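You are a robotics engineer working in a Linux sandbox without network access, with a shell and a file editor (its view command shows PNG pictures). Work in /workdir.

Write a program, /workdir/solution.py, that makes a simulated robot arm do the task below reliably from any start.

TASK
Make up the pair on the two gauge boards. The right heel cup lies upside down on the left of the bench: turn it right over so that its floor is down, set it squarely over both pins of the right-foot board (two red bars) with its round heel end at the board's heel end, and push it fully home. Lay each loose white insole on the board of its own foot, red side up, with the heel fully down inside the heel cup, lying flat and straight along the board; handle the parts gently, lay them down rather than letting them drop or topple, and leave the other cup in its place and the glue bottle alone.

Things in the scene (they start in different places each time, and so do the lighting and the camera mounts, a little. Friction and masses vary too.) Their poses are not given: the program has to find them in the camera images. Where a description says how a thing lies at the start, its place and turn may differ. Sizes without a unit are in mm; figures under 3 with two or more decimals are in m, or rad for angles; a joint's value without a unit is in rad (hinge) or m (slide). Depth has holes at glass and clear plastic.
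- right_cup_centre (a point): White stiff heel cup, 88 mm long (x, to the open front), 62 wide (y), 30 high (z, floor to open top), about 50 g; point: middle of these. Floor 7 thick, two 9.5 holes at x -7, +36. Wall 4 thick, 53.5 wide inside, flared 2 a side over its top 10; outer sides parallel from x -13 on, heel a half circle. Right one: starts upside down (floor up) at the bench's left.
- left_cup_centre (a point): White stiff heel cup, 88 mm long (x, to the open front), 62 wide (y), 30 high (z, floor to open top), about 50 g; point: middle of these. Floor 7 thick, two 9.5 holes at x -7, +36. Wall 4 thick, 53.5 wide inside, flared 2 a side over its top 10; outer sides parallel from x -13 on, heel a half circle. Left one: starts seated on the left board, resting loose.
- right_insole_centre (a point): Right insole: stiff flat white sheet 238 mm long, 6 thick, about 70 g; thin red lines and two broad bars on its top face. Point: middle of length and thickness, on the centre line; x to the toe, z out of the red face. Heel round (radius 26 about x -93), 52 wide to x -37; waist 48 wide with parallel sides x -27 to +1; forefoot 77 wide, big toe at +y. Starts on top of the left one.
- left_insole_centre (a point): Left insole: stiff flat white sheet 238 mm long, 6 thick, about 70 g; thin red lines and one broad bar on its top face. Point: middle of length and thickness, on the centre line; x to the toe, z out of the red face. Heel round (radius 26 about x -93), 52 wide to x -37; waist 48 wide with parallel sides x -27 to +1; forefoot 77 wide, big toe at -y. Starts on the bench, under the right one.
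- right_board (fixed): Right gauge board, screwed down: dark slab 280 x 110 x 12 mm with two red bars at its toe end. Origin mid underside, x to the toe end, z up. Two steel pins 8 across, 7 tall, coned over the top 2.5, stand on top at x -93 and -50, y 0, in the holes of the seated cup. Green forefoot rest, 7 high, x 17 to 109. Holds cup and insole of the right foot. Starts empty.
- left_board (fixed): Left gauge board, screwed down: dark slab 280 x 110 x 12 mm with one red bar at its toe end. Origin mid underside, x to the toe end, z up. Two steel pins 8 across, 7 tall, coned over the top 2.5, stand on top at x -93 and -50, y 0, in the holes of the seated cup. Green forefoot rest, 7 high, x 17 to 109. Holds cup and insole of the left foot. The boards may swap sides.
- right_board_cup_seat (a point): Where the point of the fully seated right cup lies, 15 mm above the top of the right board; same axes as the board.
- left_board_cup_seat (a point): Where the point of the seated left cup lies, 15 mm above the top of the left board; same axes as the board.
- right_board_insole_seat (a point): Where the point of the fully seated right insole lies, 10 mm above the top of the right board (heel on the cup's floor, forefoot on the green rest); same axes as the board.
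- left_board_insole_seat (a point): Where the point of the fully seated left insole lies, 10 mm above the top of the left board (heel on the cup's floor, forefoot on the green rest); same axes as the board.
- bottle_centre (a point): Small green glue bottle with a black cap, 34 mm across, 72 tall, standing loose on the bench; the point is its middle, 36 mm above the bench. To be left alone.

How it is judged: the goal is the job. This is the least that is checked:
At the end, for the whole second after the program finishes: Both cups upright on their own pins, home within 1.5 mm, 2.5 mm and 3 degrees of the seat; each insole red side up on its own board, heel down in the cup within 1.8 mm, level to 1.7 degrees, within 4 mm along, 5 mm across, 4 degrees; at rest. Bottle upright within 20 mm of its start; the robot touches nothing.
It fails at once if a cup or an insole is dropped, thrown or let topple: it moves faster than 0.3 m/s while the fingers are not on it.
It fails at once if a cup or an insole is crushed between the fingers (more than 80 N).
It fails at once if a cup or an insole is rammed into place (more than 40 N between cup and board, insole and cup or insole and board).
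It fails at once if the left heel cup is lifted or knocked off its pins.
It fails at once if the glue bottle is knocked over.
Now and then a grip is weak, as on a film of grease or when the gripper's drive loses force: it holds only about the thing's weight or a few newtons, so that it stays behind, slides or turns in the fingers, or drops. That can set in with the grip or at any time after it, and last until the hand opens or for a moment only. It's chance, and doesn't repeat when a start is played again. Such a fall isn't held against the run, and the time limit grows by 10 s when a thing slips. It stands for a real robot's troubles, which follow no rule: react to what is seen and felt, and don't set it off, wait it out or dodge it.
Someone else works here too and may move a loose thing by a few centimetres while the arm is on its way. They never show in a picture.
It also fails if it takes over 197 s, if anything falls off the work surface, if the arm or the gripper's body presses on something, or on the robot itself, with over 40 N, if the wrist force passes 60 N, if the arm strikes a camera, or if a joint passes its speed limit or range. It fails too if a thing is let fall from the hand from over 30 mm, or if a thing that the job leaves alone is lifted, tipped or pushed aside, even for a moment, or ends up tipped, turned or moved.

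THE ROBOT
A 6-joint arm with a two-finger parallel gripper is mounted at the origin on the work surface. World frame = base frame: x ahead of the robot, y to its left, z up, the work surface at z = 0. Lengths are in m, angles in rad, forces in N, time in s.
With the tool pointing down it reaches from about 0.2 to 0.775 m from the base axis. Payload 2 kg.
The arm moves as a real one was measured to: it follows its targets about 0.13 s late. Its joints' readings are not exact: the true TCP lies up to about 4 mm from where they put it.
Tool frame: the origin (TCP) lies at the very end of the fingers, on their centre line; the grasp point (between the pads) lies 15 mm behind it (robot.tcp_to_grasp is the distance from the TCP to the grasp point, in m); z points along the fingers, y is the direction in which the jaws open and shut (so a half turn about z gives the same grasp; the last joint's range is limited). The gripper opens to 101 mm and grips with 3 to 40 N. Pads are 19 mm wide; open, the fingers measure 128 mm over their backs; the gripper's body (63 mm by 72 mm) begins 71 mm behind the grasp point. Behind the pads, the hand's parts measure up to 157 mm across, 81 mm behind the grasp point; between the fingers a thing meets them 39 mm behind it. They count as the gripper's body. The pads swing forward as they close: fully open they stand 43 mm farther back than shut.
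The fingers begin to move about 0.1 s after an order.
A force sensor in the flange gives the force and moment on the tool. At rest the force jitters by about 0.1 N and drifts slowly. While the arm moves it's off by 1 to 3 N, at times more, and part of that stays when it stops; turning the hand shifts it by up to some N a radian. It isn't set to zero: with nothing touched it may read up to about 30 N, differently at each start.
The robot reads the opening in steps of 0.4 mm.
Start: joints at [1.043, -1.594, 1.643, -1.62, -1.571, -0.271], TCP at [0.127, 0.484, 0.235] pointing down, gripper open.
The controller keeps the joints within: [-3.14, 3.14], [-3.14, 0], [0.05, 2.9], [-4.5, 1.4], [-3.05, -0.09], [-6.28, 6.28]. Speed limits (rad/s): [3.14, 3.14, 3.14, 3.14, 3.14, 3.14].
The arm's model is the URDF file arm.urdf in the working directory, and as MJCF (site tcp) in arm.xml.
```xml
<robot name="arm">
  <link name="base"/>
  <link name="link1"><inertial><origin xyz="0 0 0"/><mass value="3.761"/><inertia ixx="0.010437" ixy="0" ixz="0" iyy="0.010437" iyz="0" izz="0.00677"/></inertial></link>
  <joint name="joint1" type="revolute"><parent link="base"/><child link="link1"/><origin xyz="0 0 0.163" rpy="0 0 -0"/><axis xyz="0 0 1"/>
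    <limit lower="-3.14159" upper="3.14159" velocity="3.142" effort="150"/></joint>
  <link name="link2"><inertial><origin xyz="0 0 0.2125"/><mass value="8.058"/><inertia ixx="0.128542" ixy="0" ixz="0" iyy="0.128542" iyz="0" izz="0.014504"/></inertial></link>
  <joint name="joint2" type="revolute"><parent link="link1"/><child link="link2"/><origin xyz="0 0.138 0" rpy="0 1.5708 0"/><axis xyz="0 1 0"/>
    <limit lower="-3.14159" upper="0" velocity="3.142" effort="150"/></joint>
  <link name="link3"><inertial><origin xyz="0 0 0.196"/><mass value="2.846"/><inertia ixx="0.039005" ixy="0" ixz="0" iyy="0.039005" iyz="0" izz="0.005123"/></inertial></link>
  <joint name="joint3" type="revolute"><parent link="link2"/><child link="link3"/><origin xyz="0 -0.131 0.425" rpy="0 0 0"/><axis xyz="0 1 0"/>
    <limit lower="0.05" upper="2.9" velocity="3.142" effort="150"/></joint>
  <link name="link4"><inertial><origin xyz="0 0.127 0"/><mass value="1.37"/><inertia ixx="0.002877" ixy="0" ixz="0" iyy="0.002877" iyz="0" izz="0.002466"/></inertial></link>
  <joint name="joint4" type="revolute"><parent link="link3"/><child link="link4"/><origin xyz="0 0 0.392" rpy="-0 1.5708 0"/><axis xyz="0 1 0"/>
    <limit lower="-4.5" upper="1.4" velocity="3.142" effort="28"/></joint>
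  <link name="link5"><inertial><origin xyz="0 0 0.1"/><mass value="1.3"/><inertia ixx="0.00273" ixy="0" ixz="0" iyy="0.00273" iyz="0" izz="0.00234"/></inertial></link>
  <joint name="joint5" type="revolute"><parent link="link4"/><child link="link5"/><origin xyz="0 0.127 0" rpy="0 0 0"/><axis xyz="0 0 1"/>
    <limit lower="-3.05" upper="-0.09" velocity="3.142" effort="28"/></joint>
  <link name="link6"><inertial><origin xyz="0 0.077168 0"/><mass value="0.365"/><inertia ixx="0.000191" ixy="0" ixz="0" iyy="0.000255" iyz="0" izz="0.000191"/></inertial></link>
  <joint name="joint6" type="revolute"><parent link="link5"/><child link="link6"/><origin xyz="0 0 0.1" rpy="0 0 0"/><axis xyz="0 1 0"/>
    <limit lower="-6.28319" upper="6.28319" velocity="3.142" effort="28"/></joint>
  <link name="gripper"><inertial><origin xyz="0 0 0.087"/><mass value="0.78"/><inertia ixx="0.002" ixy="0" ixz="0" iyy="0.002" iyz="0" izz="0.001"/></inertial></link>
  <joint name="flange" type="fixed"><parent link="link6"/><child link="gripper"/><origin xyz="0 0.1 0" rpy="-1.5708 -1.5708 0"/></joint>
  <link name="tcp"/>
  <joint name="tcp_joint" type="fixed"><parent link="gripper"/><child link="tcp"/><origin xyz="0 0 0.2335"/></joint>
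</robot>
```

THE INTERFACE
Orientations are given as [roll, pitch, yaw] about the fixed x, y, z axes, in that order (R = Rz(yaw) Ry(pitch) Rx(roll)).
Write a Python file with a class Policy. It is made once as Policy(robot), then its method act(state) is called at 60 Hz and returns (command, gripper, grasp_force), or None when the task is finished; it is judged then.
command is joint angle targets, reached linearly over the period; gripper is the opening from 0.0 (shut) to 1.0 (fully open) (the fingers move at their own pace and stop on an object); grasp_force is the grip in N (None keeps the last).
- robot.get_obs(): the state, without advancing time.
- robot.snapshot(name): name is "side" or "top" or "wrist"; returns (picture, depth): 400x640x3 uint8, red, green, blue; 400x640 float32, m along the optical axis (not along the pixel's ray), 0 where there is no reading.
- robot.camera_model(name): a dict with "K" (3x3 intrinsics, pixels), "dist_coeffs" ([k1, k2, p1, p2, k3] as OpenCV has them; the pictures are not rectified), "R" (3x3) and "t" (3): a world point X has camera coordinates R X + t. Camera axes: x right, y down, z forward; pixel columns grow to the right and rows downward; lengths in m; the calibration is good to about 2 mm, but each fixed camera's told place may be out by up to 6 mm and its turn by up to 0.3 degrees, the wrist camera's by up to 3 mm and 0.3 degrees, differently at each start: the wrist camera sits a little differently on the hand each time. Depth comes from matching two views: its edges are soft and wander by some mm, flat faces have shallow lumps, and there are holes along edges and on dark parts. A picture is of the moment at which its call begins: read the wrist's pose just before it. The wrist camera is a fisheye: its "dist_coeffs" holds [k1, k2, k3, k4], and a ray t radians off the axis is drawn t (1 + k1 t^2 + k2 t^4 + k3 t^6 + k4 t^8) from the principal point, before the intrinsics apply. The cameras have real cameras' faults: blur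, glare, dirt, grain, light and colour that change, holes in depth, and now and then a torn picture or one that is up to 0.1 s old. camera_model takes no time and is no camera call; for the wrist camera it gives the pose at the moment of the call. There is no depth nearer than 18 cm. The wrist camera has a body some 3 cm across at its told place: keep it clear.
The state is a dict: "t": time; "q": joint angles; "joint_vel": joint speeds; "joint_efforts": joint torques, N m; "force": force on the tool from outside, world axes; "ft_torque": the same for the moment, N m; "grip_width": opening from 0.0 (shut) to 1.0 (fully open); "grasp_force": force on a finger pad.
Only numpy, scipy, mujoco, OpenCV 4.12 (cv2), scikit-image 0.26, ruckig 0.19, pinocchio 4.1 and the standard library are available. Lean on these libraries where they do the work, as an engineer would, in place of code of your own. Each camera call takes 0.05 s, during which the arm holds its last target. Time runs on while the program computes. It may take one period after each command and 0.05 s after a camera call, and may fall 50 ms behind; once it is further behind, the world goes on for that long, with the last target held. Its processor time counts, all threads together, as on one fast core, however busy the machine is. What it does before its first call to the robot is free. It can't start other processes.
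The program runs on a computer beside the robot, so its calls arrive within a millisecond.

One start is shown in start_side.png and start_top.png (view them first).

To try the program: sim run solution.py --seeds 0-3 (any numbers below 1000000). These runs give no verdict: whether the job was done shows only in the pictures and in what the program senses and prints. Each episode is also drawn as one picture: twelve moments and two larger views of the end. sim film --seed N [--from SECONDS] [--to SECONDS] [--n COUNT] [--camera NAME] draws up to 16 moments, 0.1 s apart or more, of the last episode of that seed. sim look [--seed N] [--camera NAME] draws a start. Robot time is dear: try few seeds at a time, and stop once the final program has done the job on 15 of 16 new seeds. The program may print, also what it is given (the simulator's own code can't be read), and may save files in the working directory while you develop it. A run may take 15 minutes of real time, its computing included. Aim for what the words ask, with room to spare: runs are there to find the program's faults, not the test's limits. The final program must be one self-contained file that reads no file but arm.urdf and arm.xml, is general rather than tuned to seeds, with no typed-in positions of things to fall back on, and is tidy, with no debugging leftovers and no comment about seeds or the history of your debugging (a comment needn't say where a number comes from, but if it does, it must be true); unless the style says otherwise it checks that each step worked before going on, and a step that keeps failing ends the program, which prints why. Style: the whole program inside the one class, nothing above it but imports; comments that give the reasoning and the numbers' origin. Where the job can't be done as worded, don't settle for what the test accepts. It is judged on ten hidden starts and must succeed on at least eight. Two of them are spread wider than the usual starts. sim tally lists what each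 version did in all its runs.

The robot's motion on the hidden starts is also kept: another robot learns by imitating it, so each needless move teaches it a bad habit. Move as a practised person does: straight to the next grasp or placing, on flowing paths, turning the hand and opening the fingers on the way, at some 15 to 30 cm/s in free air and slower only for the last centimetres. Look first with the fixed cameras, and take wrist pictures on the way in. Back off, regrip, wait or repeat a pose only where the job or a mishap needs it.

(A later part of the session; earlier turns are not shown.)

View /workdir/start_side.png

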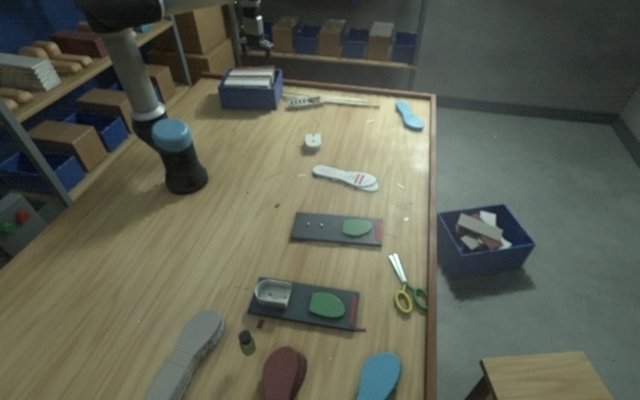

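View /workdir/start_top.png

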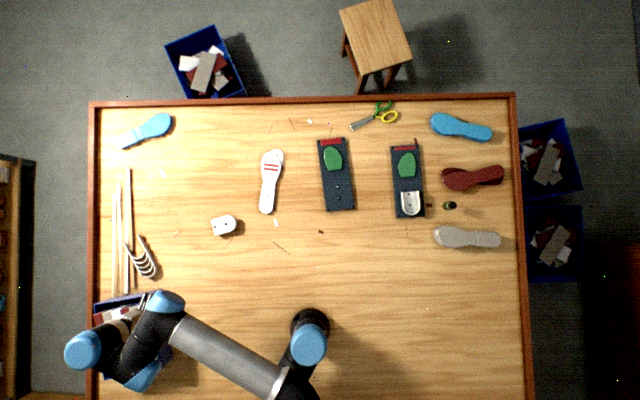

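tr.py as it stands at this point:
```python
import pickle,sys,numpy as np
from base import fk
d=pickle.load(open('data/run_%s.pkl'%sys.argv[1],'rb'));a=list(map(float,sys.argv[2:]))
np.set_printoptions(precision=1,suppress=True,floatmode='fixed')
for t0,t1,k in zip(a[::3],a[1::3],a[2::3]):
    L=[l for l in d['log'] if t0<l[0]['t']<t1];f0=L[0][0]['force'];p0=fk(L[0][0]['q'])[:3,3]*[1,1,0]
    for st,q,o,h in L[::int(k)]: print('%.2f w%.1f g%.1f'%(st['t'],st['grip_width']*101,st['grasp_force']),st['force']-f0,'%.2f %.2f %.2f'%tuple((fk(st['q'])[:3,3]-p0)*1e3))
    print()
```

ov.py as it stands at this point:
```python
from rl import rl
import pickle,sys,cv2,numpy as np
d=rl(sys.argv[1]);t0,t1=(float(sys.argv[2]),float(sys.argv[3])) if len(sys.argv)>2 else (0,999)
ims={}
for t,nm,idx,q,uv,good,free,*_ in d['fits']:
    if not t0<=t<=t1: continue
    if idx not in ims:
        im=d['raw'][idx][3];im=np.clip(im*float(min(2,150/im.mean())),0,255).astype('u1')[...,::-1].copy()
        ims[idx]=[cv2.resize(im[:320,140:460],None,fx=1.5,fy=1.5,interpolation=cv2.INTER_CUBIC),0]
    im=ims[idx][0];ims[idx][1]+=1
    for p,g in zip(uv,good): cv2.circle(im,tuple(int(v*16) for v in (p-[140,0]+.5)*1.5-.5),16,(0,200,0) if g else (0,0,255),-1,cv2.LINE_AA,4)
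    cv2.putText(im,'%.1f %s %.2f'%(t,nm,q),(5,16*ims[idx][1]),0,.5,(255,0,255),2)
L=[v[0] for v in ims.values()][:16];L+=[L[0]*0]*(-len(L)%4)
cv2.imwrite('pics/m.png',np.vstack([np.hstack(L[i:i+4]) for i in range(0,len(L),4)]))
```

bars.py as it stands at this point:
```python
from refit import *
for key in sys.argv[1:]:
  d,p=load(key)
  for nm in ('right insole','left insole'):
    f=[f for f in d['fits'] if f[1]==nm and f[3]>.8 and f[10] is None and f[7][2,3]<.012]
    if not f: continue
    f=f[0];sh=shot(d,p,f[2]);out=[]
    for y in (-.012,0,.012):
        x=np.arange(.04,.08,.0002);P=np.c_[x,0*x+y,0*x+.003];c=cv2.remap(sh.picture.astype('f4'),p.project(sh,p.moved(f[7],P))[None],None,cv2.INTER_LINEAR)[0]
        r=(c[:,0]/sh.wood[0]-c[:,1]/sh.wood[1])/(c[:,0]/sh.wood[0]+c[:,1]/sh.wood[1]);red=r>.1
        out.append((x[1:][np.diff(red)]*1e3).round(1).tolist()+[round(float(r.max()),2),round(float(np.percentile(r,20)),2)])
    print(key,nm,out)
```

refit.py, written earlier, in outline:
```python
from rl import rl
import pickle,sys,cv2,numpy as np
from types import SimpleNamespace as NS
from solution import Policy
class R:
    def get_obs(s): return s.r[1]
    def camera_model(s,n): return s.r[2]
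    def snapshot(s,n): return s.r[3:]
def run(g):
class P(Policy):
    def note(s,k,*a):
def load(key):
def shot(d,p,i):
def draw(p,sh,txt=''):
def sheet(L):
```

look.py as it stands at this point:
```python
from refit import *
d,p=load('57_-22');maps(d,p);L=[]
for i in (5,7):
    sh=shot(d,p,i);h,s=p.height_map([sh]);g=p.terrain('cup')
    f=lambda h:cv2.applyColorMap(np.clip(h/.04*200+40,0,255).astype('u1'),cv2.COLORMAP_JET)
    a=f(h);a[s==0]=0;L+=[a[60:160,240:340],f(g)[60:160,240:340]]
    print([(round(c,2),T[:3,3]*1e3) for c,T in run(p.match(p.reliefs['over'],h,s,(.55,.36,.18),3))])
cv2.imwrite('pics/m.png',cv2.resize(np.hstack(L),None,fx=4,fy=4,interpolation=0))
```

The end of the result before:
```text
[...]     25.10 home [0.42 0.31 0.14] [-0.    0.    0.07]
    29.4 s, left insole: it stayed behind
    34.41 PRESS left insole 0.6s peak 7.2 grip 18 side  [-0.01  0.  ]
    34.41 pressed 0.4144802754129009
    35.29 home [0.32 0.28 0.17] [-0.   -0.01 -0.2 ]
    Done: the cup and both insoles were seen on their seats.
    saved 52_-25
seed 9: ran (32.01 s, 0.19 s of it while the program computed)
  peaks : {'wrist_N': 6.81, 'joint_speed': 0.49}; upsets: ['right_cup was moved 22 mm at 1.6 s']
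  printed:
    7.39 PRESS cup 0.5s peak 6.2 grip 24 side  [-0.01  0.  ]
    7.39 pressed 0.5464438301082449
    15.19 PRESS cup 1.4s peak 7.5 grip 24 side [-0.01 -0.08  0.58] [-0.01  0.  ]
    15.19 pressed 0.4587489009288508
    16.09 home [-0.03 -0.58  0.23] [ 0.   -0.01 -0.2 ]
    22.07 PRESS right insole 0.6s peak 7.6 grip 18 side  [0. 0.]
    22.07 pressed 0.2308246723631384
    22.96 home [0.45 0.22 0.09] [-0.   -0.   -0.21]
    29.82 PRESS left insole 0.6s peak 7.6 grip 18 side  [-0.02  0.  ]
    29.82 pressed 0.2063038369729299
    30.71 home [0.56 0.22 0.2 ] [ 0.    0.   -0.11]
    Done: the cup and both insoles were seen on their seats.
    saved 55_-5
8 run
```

```bash
cd /workdir; python tr.py 54_-22 28.95 29.45 2 20.5 21.0 2; python tr.py 60_-2 28.35 28.85 2 6.7 10.3 14; python tr.py 52_-25 28.95 29.45 2; python ov.py 52_-21 19 42; grep -A75 "^seed 6: " out.txt | grep -E "^    (2[2-9]|3).*(board|inhand)"
```

View /workdir/pics/m.png

```text
28.96 w55.0 g0.0 [0.0 0.0 0.0] 0.00 0.00 -4.87
28.99 w50.6 g0.0 [-0.0  0.2 -0.1] 0.03 -0.00 -4.76
29.02 w47.3 g15.9 [-4.7 -0.4 12.5] -0.01 0.02 -4.75
29.06 w47.3 g16.7 [-0.5 -0.2  3.2] 0.16 0.08 -4.52
29.09 w47.3 g16.7 [-0.2  0.3  3.0] 0.10 0.07 -4.55
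29.12 w47.3 g16.7 [-0.2  0.6  2.9] 0.15 0.06 -4.52
29.16 w47.3 g17.1 [0.5 0.6 1.7] 0.11 0.07 -4.51
29.19 w46.9 g17.8 [ 0.1  0.3 -1.0] 0.01 0.01 -4.40
29.23 w46.9 g17.8 [ 0.1 -0.0 -1.7] -0.11 -0.03 -4.07
29.26 w47.7 g7.7 [-0.1 -0.5 -2.6] -0.18 -0.02 -3.20
29.29 w47.7 g5.3 [ 0.7 -0.8 -1.6] -0.25 -0.06 -1.78
29.32 w47.3 g0.0 [-0.0 -2.0 -1.0] -0.27 -0.06 0.42
29.36 w41.1 g0.0 [ 0.4 -0.0 -1.8] -0.25 -0.08 3.40
29.39 w34.8 g0.0 [ 0.4  0.3 -0.3] -0.21 -0.04 7.01
29.43 w28.2 g0.0 [1.2 0.8 1.6] 0.27 0.06 10.03

20.51 w48.8 g0.0 [0.0 0.0 0.0] 0.00 0.00 1.23
20.54 w47.3 g17.0 [-0.7 -0.6  3.4] 0.14 0.06 1.46
20.57 w47.3 g16.9 [-0.5 -0.5  3.2] 0.16 0.02 1.50
20.61 w47.3 g16.9 [-0.6 -0.5  2.9] 0.18 0.07 1.51
20.64 w47.3 g16.9 [-0.1 -0.3  2.4] 0.21 0.05 1.52
20.68 w46.9 g17.5 [-0.3 -0.3  0.4] 0.12 0.03 1.58
20.71 w46.9 g17.8 [-0.6 -0.8 -0.5] -0.01 -0.02 1.74
20.74 w46.9 g17.8 [-0.9 -0.6 -1.3] -0.13 -0.05 2.30
20.77 w46.9 g17.8 [-0.5 -0.5 -1.7] -0.20 -0.06 3.45
20.81 w46.9 g17.8 [-1.1 -1.4 -1.3] -0.28 -0.07 5.22
20.84 w46.9 g17.8 [-0.6 -0.1 -2.0] -0.34 -0.07 7.72
20.88 w46.9 g17.8 [-0.8 -0.5 -1.9] -0.25 -0.09 10.99
20.91 w46.9 g17.8 [-1.1 -1.2 -1.7] -0.21 -0.08 14.75
20.94 w46.9 g17.8 [-1.8 -1.0 -2.4] -0.17 -0.06 18.93

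28.36 w60.1 g0.0 [0.0 0.0 0.0] 0.00 0.00 -5.94
28.39 w60.1 g0.0 [-0.2  0.1 -0.0] 0.01 -0.03 -5.91
28.43 w56.8 g0.0 [-0.2  0.3 -0.3] 0.06 0.01 -5.80
28.46 w52.8 g0.0 [-0.7  0.0 -0.5] 0.11 0.02 -5.73
28.49 w48.8 g0.0 [-0.4  0.2  0.1] 0.10 -0.02 -5.72
28.52 w47.3 g18.1 [0.0 0.4 1.3] 0.26 0.07 -5.41
28.56 w47.3 g18.1 [-0.6  0.3  2.0] 0.26 0.08 -5.44
28.59 w47.3 g18.1 [-0.5  0.1  2.1] 0.28 0.05 -5.41
28.62 w47.3 g18.1 [-0.2  0.5  1.4] 0.25 0.04 -5.48
28.66 w47.3 g17.9 [-0.6 -0.0 -0.6] 0.21 0.02 -5.38
28.69 w47.3 g17.9 [-0.8 -0.2 -1.4] 0.06 0.01 -5.21
28.73 w47.7 g8.9 [-0.7  0.5 -2.2] -0.08 -0.03 -4.70
28.76 w47.7 g6.7 [-0.2 -0.3 -1.4] -0.10 -0.05 -3.56
28.79 w47.7 g5.7 [-0.0  0.4 -2.1] -0.16 -0.03 -1.79
28.82 w46.6 g0.0 [ 0.4  0.5 -1.7] -0.20 -0.01 0.78

6.71 w61.6 g22.4 [0.0 0.0 0.0] 0.00 0.00 13.10
6.94 w61.6 g22.4 [-0.4 -1.2  1.1] 0.01 0.04 11.04
7.17 w61.6 g22.5 [-1.1 -0.8  4.6] 0.20 0.01 10.26
7.41 w61.6 g22.5 [ 0.1 -0.5  2.9] 0.19 0.05 9.71
7.64 w61.6 g22.5 [-0.8 -0.3  4.6] 0.16 0.04 9.65
7.88 w61.6 g22.5 [-0.8 -0.4  4.9] 0.18 0.09 9.51
8.11 w61.6 g22.5 [-0.8 -0.3  4.3] 0.15 0.06 9.34
8.34 w61.6 g22.5 [-0.6 -0.5  4.4] 0.15 0.10 9.24
8.57 w61.6 g22.5 [-0.7 -0.8  4.5] 0.15 0.08 9.07
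8.81 w61.6 g22.5 [-0.5 -0.5  4.1] 0.16 0.10 8.93
9.04 w61.6 g22.5 [-0.7 -0.4  4.6] 0.15 0.10 8.75
9.28 w61.6 g22.5 [-0.8 -0.5  3.9] 0.16 0.10 8.61
9.51 w61.6 g22.5 [-0.8 -0.3  4.1] 0.17 0.09 8.42
9.74 w61.6 g22.5 [-1.1 -0.2  4.4] 0.15 0.05 8.20
9.97 w61.6 g22.5 [-0.7 -0.2  4.2] 0.10 0.12 8.03
10.21 w61.6 g22.5 [-1.0 -0.0  4.2] 0.15 0.09 7.90

28.96 w60.1 g0.0 [0.0 0.0 0.0] 0.00 0.00 -5.60
28.99 w56.8 g0.0 [ 0.1 -0.0 -0.2] 0.06 0.01 -5.51
29.02 w52.8 g0.0 [ 0.2 -0.3 -0.4] 0.09 -0.03 -5.44
29.06 w48.8 g0.4 [-0.0  0.3 -0.3] 0.10 0.01 -5.42
29.09 w47.3 g17.1 [-0.4  0.2  2.9] 0.31 0.01 -5.18
29.12 w47.3 g17.0 [-0.5 -0.4  2.5] 0.27 0.01 -5.18
29.16 w47.3 g17.0 [-0.5 -0.4  2.8] 0.27 -0.01 -5.18
29.19 w47.3 g17.0 [-0.2 -0.1  2.2] 0.28 0.02 -5.16
29.23 w47.3 g17.6 [ 0.3 -0.1 -0.4] 0.26 -0.00 -5.08
29.26 w47.3 g17.8 [ 0.0 -0.2 -1.7] 0.08 -0.01 -4.92
29.29 w47.7 g8.9 [-0.2  0.3 -1.9] -0.04 0.00 -4.37
29.32 w47.7 g4.6 [ 0.3  0.4 -2.4] -0.10 -0.03 -3.23
29.36 w47.7 g0.5 [ 0.2 -0.1 -2.6] -0.17 -0.05 -1.47
29.39 w41.8 g0.0 [-0.7 -1.0 -2.0] -0.17 -0.06 1.13
29.43 w35.6 g0.0 [-1.1 -0.4 -1.0] -0.12 -0.05 4.40

    22.36 inhand q0.91 [0.27 0.07 0.16] [-0.03  0.15  0.01]
    22.36 fit right board q0.73 n129 [-1.01  0.38  0.13] [-0.   -0.01  0.18] sw0.05 z0.1 lv-0.7
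    24.34 fit right board q0.61 n126 [-0.66  0.05  0.5 ] [0.   0.02 0.02] sw0.15 z0.5 lv-0.8
    24.49 fit right board q0.62 n126 [-1.07 -0.15  0.26] [-0.   -0.01 -0.16] sw0.09 z0.3 lv-0.8
    24.61 fit right board q0.76 n126 [-0.99  0.17  0.26] [ 0.   -0.01  0.09] sw0.09 z0.3 lv-0.7
    27.09 inhand q0.54 [-0.97 -0.27  0.05] [-0.03  0.24 -0.12]
    27.54 inhand q0.78 [-3.49 -0.12  0.21] [-0.04  0.8   0.51]
    27.54 fit right board q0.62 n130 [-0.9  -0.04  0.19] [ 0.   -0.    0.04] sw0.06 z0.2 lv-0.7
    29.61 fit right board q0.61 n129 [-0.11 -0.12  0.58] [-0.    0.02 -0.02] sw0.18 z0.6 lv-0.9
    29.76 fit right board q0.67 n129 [-0.98  0.2   0.28] [ 0.01 -0.01 -0.04] sw0.10 z0.3 lv-0.8
    29.88 fit right board q0.71 n129 [-1.1  -0.14  0.35] [ 0.   0.  -0.1] sw0.11 z0.4 lv-0.8
```

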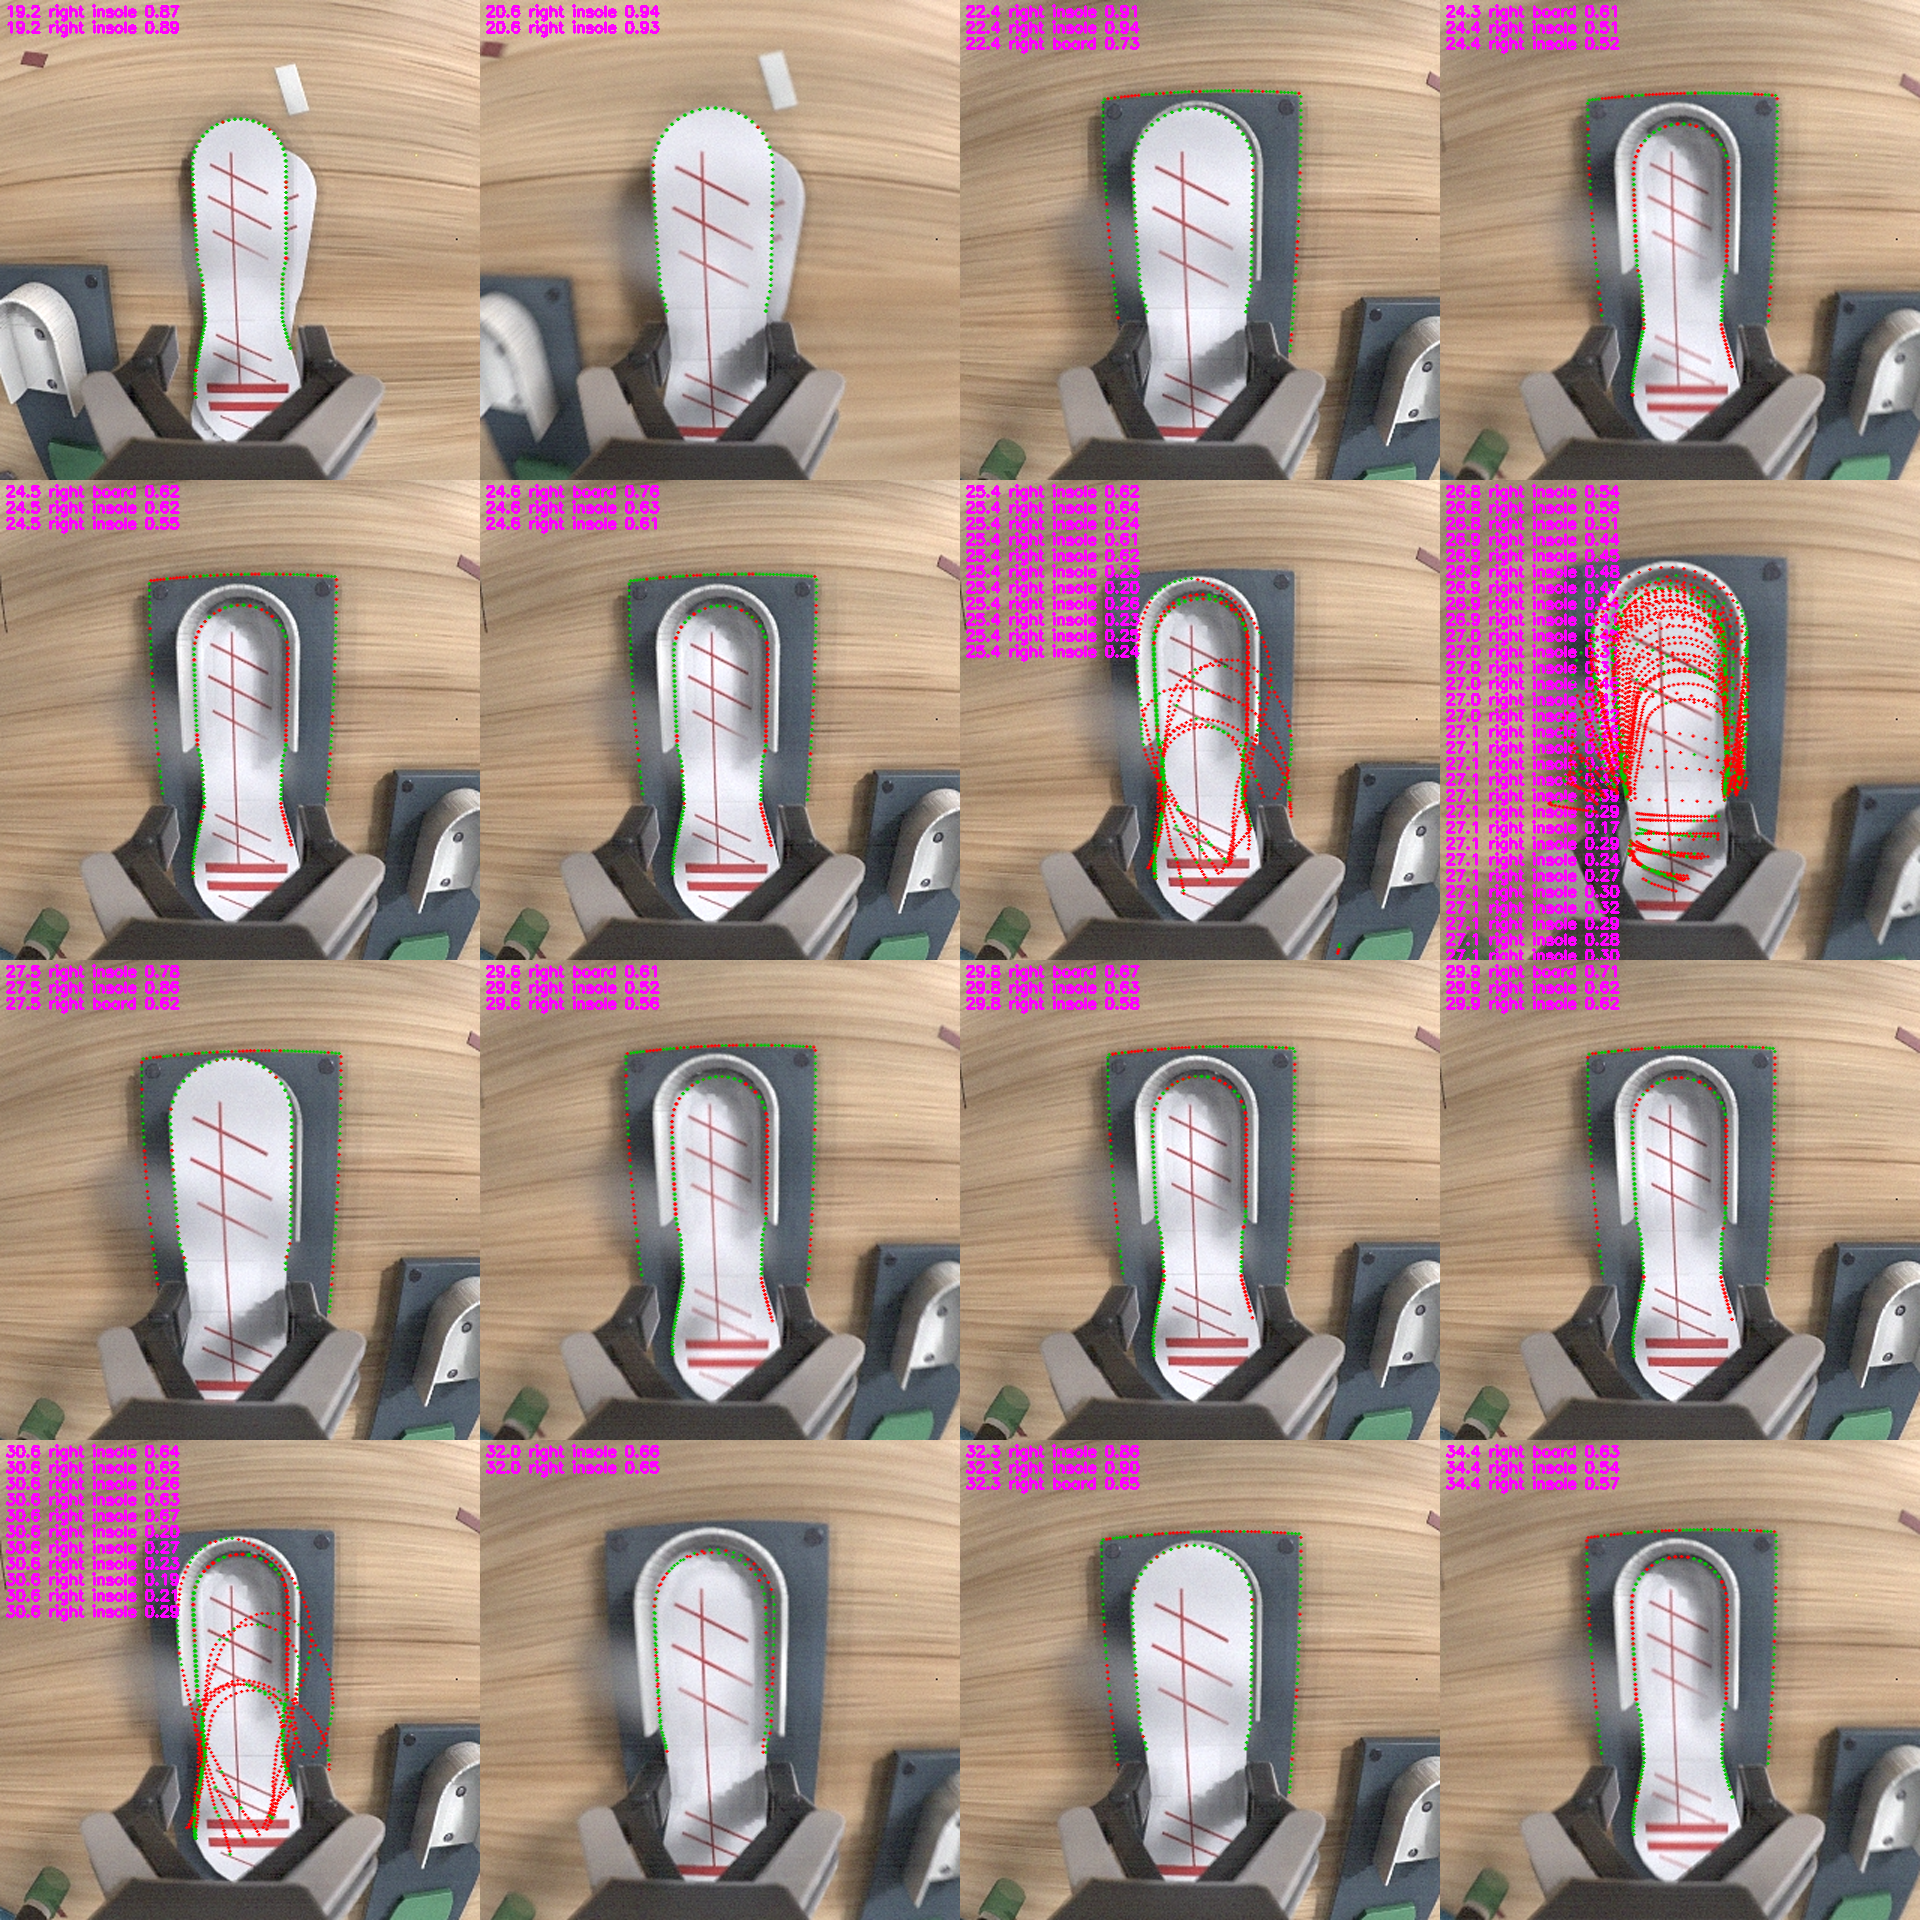

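```bash
cd /workdir; python bars.py 54_-22 60_-2 52_-25 55_-5 52_-21 | cut -c1-130; cat dev.py > probe.py; cat >> probe.py <<'E'
_Dev=Policy
class Policy(_Dev):
    VERB=False
    def note(s,*a): pass
    def bring_home(s,name):
        if name=='left insole':
            for k in range(14):
                try:
                    plan=yield from s.pick(name); P=s.pose[name]
                    s.stroke(s.aim+[0,0,.05,0,0,0]); yield from s.finish_strokes()
                    g=s.state['grasp_force']
                    s.stroke(s.goal(s.hand_for(P,.01))); yield from s.lower(P,0); yield from s.release(P,.012); print('CYCLE ok',k,round(g,1))
                except s.Mishap as e:
                    print('CYCLE',k,e); s.halt(); yield from s.recover(name,e)
            s.raw=[]
        yield from super().bring_home(name)
E
sim run probe.py --seeds 7-7 | grep -E "seed|CYCLE|Done|Stop|, (left|right|cup)"
```

```text
54_-22 right insole [[48.2, 56.0, 64.0, 72.2, 0.42, -0.06], [48.2, 56.0, 64.2, 72.2, 0.4, -0.06], [48.2, 56.0, 64.0, 73.4, 0.39, -
54_-22 left insole [[56.6, 64.2, 0.37, -0.07], [56.4, 64.2, 0.37, -0.07], [56.4, 64.2, 0.38, -0.07]]
60_-2 right insole [[49.4, 56.8, 65.8, 73.2, 0.31, -0.1], [49.6, 57.0, 65.6, 73.2, 0.33, -0.1], [49.6, 56.8, 65.6, 73.0, 0.35, -0.
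60_-2 left insole [[57.8, 65.0, 0.32, -0.11], [57.8, 64.8, 0.33, -0.11], [0.07, -0.11]]
52_-25 right insole [[49.0, 57.0, 64.8, 73.2, 0.42, -0.06], [49.0, 57.0, 65.0, 73.4, 0.43, -0.06], [42.4, 43.0, 49.2, 57.2, 65.2, 
52_-25 left insole [[57.0, 65.0, 0.44, -0.06], [58.2, 60.4, 0.13, -0.06], [0.02, -0.06]]
55_-5 right insole [[48.6, 56.4, 64.8, 72.4, 0.37, -0.06], [48.6, 56.4, 64.6, 72.6, 0.35, -0.06], [42.2, 42.4, 48.6, 56.4, 64.6, 7
55_-5 left insole [[56.8, 64.8, 0.36, -0.06], [56.8, 64.6, 0.35, -0.06], [56.8, 64.4, 0.34, -0.06]]
52_-21 right insole [[49.6, 57.2, 65.4, 73.6, 0.37, -0.07], [49.6, 57.2, 65.4, 73.6, 0.39, -0.08], [49.6, 57.2, 65.6, 73.6, 0.41, 
52_-21 left insole [[57.4, 65.2, 0.36, -0.08], [57.4, 65.2, 0.37, -0.08], [57.6, 65.2, 0.39, -0.08]]
seed 7: ran (16.81 s, 0.79 s of it while the program computed)
    9.7 s, cup: it is not seen where it was
    Stopped: the cup is lost, or lies in a way the hand cannot take it
seed 7 drawn, picture: /workdir/pics/film_38_7.png
```

```bash
cd /workdir; python refit.py 60_-2; python tr.py 60_-2 3.3 8 9
```

View /workdir/pics/m.png

```text
3.31 w79.9 g0.0 [0.0 0.0 0.0] 0.00 0.00 21.20
3.46 w79.9 g0.0 [-0.8  1.2 -0.1] -11.02 8.02 9.89
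3.61 w79.9 g0.0 [-1.0  1.2 -0.7] -17.23 12.43 3.70
3.76 w77.0 g0.0 [-0.9  1.1 -0.5] -17.50 12.69 3.26
3.91 w61.6 g22.5 [-0.7  0.6  0.4] -17.42 12.68 3.46
4.06 w61.6 g22.5 [-0.2  1.3 -1.4] -17.41 12.62 3.56
4.26 w61.6 g22.5 [-0.6  1.2 -2.7] -17.45 12.57 11.83
4.41 w61.6 g22.5 [-0.1  0.6 -0.7] -17.18 12.50 21.70
4.56 w61.6 g28.8 [-0.7  1.2 -1.2] -16.14 11.46 22.88
4.71 w61.6 g29.0 [ 0.2  0.7 -0.2] -13.85 9.24 22.52
4.86 w61.6 g29.0 [-1.8  1.9 -1.8] -10.79 6.37 22.59
5.01 w61.6 g29.0 [-1.7  2.7 -0.0] -7.48 3.37 22.55
5.16 w61.6 g29.0 [-1.9  1.8 -2.3] -4.08 0.30 22.43
5.31 w61.6 g29.0 [-2.6  1.4 -1.9] -0.56 -2.82 22.35
5.46 w61.6 g29.0 [-1.3  3.2 -1.4] 2.89 -5.97 22.28
5.61 w61.6 g29.0 [-1.9  3.1 -3.7] 6.40 -9.14 22.34
5.76 w61.6 g29.0 [-2.9  3.6 -2.3] 9.66 -12.18 22.37
5.91 w61.6 g29.0 [-2.5  3.6 -2.7] 12.20 -13.84 21.43
6.06 w61.6 g29.0 [-2.1  3.7 -3.7] 13.28 -14.47 18.29
6.26 w61.6 g29.0 [-1.5  3.5 -2.5] 13.70 -14.70 18.57
6.41 w61.6 g29.0 [-1.9  2.8 -2.7] 13.90 -14.85 18.87
6.56 w61.6 g29.0 [-1.6  3.5 -2.2] 14.52 -15.10 19.13
6.71 w61.6 g29.0 [-1.2  3.5 -3.4] 14.59 -15.12 14.57
6.86 w61.6 g29.6 [-2.5  2.8  4.5] 14.89 -15.27 12.48
7.01 w61.6 g29.2 [-1.0  2.1  0.7] 14.85 -15.30 12.67
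7.16 w61.6 g29.2 [-1.1  2.4  1.1] 14.87 -15.28 12.69
7.31 w62.7 g0.0 [-0.9  2.5 -1.0] 14.81 -15.24 12.55
7.46 w81.4 g0.0 [-1.6  3.6 -2.2] 14.55 -15.21 12.28
7.61 w89.8 g0.0 [-1.3  3.7 -2.7] 14.47 -15.26 16.51
7.76 w89.8 g0.0 [-1.7  3.8 -3.2] 14.42 -14.87 23.58
7.91 w89.8 g0.0 [-1.9  4.2 -3.3] 13.81 -14.61 24.58
```

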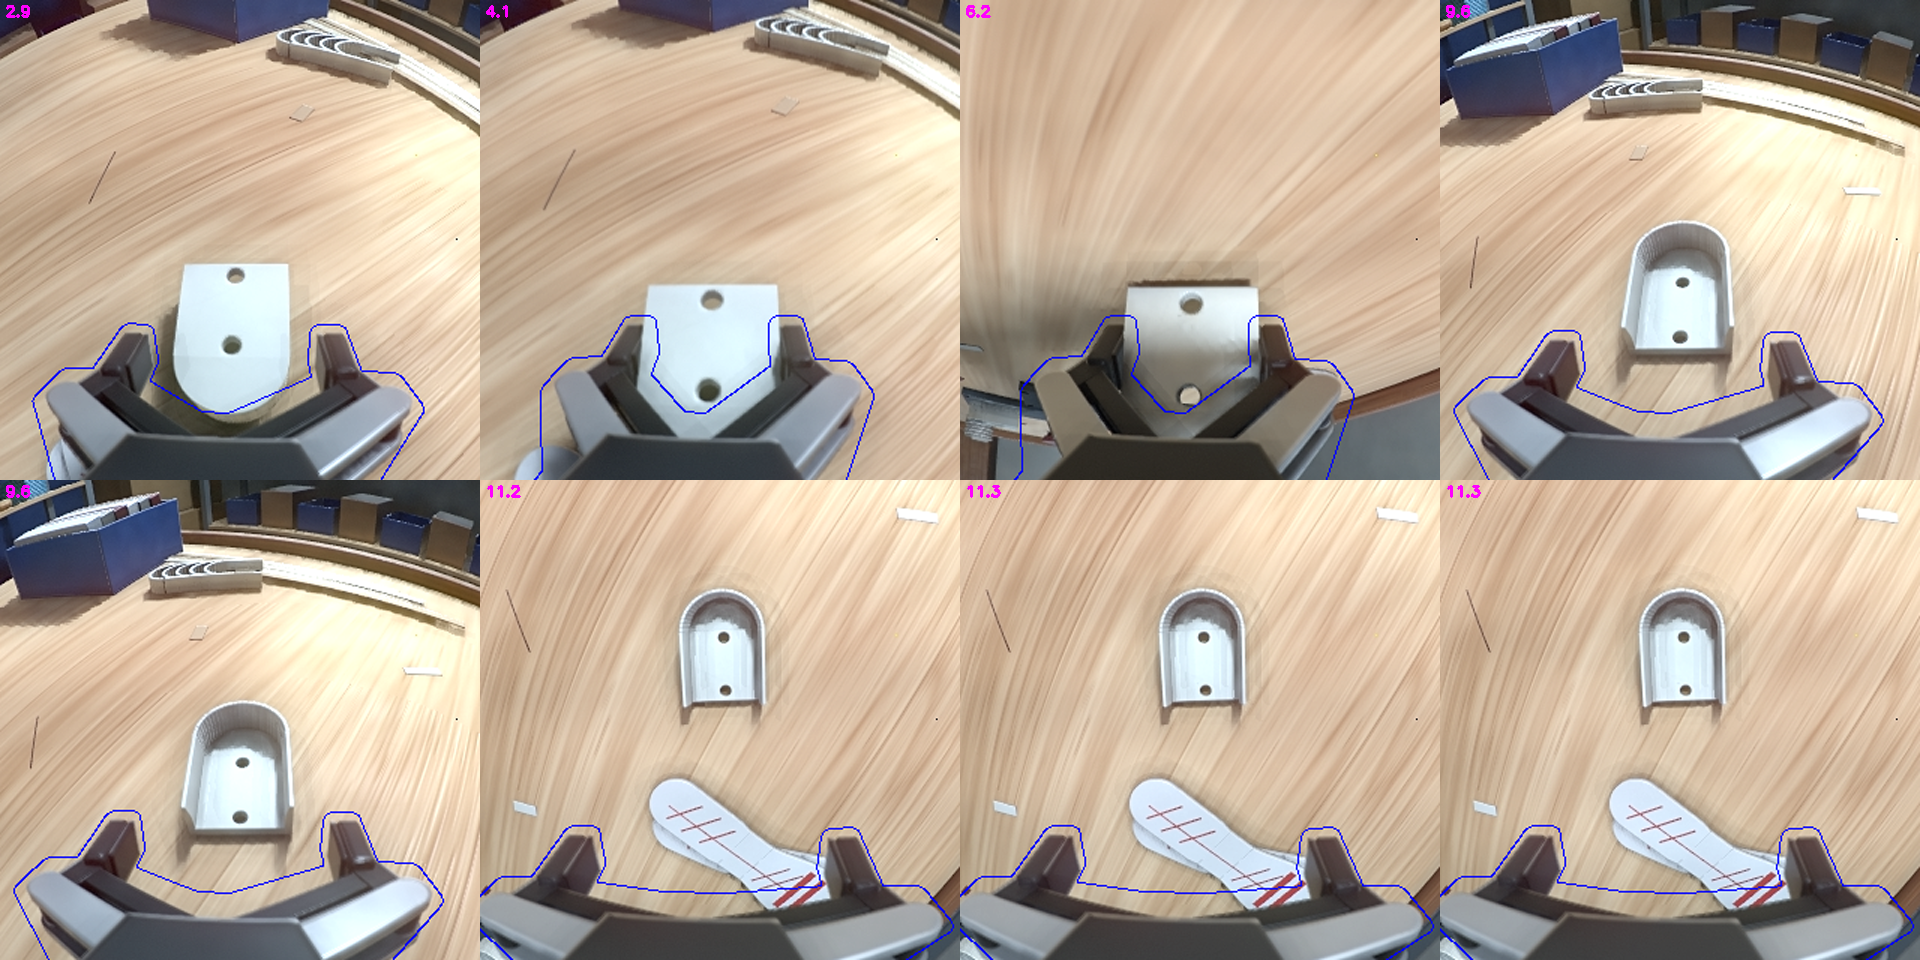

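```bash
cd /workdir; python tr.py 60_-2 4.38 4.62 1 6.7 7.0 1; sim film --seed 7 --from 7.1 --to 8.2 --n 12 --camera wrist; cat > look.py <<'E'
from refit import *
for key in ['60_-2','54_-22','52_-25','55_-5','60_-3','65_-6']:
    d,p=load(key);fs=[f for f in d['fits'] if f[10]=='cup' and f[0]<8]
    H0=None
    for i in sorted({f[2] for f in fs}):
        f=[f for f in fs if f[2]==i][0];sh=shot(d,p,i)
        if H0 is None: H0=np.linalg.inv(f[9])@f[7]
        T,q=run(p.fit(p.shapes['cup'],sh,sh.hand@H0,(3,1,3,.5,10,.5),(4,3,2,2,2,2),sh.hand[:3,:3],use_depth=False))
        o=np.linalg.inv(sh.hand@H0)@T;print(key,'%.1f q%.2f'%(f[0],q),o[:3,3]*1e3,np.degrees(cv2.Rodrigues(o[:3,:3])[0].ravel()))
E
python look.py
```

```text
4.39 w61.6 g22.5 [0.0 0.0 0.0] 0.00 0.00 21.10
4.41 w61.6 g22.5 [ 0.1 -0.7  0.3] -0.05 -0.03 21.70
4.42 w62.0 g19.5 [ 1.0 -0.9  0.4] 0.03 -0.09 22.22
4.44 w62.0 g11.1 [ 1.5 -0.1 -0.5] 0.15 -0.14 22.62
4.46 w62.0 g7.9 [ 1.0  0.4 -0.6] 0.20 -0.22 22.87
4.47 w62.0 g6.4 [ 1.1  0.2 -0.9] 0.30 -0.36 23.00
4.49 w62.0 g5.8 [ 0.8  0.2 -0.5] 0.42 -0.42 23.06
4.51 w62.0 g5.4 [-0.2  0.1 -0.7] 0.52 -0.54 23.06
4.53 w62.0 g5.2 [-0.6  0.3 -0.5] 0.66 -0.70 23.01
4.54 w62.0 g5.0 [-0.3  0.0  0.1] 0.80 -0.84 22.95
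4.56 w61.6 g28.8 [-0.6 -0.0 -0.2] 0.99 -1.07 22.88
4.58 w61.6 g28.9 [-0.4  0.6 -0.2] 1.16 -1.24 22.84
4.59 w61.6 g28.9 [-0.4  0.2 -0.8] 1.37 -1.44 22.76
4.61 w61.6 g28.9 [-0.8  0.8 -0.7] 1.59 -1.67 22.72

6.71 w61.6 g29.0 [0.0 0.0 0.0] 0.00 0.00 14.57
6.72 w61.6 g29.0 [-0.6 -0.6 -0.0] -0.02 -0.03 13.99
6.74 w61.6 g29.0 [-1.1 -1.2  0.2] -0.07 -0.09 13.44
6.76 w61.6 g29.0 [-0.4 -0.9  1.1] -0.06 -0.09 12.97
6.78 w61.6 g29.5 [-2.0 -0.4  6.3] -0.04 -0.09 12.69
6.79 w61.6 g29.5 [-2.2 -0.7  7.8] 0.05 -0.12 12.52
6.81 w61.6 g29.5 [-2.2 -1.0  8.5] 0.15 -0.16 12.48
6.83 w61.6 g29.6 [-2.1 -0.8  8.9] 0.25 -0.15 12.46
6.84 w61.6 g29.6 [-1.7 -0.8  8.6] 0.27 -0.14 12.43
6.86 w61.6 g29.6 [-1.3 -0.7  7.9] 0.30 -0.15 12.48
6.88 w61.6 g29.5 [-0.7 -1.3  6.8] 0.29 -0.16 12.49
6.89 w61.6 g29.4 [-0.5 -1.3  5.9] 0.31 -0.13 12.56
6.91 w61.6 g29.4 [-0.5 -1.1  5.5] 0.28 -0.13 12.58
6.92 w61.6 g29.3 [-0.3 -1.6  5.2] 0.28 -0.12 12.60
6.94 w61.6 g29.3 [-0.1 -1.7  5.0] 0.28 -0.13 12.64
6.96 w61.6 g29.3 [-0.2 -1.8  4.7] 0.30 -0.14 12.66
6.97 w61.6 g29.3 [-0.0 -1.5  4.9] 0.26 -0.13 12.63
6.99 w61.6 g29.3 [ 0.1 -1.6  4.4] 0.27 -0.13 12.68

picture: /workdir/pics/part_0_7.png
54_-22 4.0 q0.69 [-0.58  0.18 -1.39] [ 0.21 -0.67 -0.28]
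54_-22 6.1 q0.74 [ 0.08 -0.04  1.45] [0.09 4.51 0.2 ]
52_-25 4.1 q0.78 [-0.59 -0.13 -1.3 ] [ 0.03 -1.06  0.17]
52_-25 6.2 q0.81 [ 0.03 -0.28  0.47] [0.2  0.9  0.38]
55_-5 4.2 q0.77 [-0.27  0.07 -0.54] [ 0.11  0.02 -0.07]
55_-5 6.3 q0.76 [-0.41 -0.2  -0.17] [ 0.29 -0.38  0.33]
60_-3 4.5 q0.81 [-1.06  0.08 -2.06] [ 0.16 -0.47 -0.25]
60_-3 6.5 q0.73 [-0.22  0.13  1.35] [ 0.16  5.86 -0.14]
65_-6 4.1 q0.78 [-0.81  0.19 -1.94] [ 0.09 -1.25 -0.13]
65_-6 6.2 q0.71 [0.29 0.07 0.51] [-0.03  1.37  0.03]
```

View /workdir/pics/part_0_7.png

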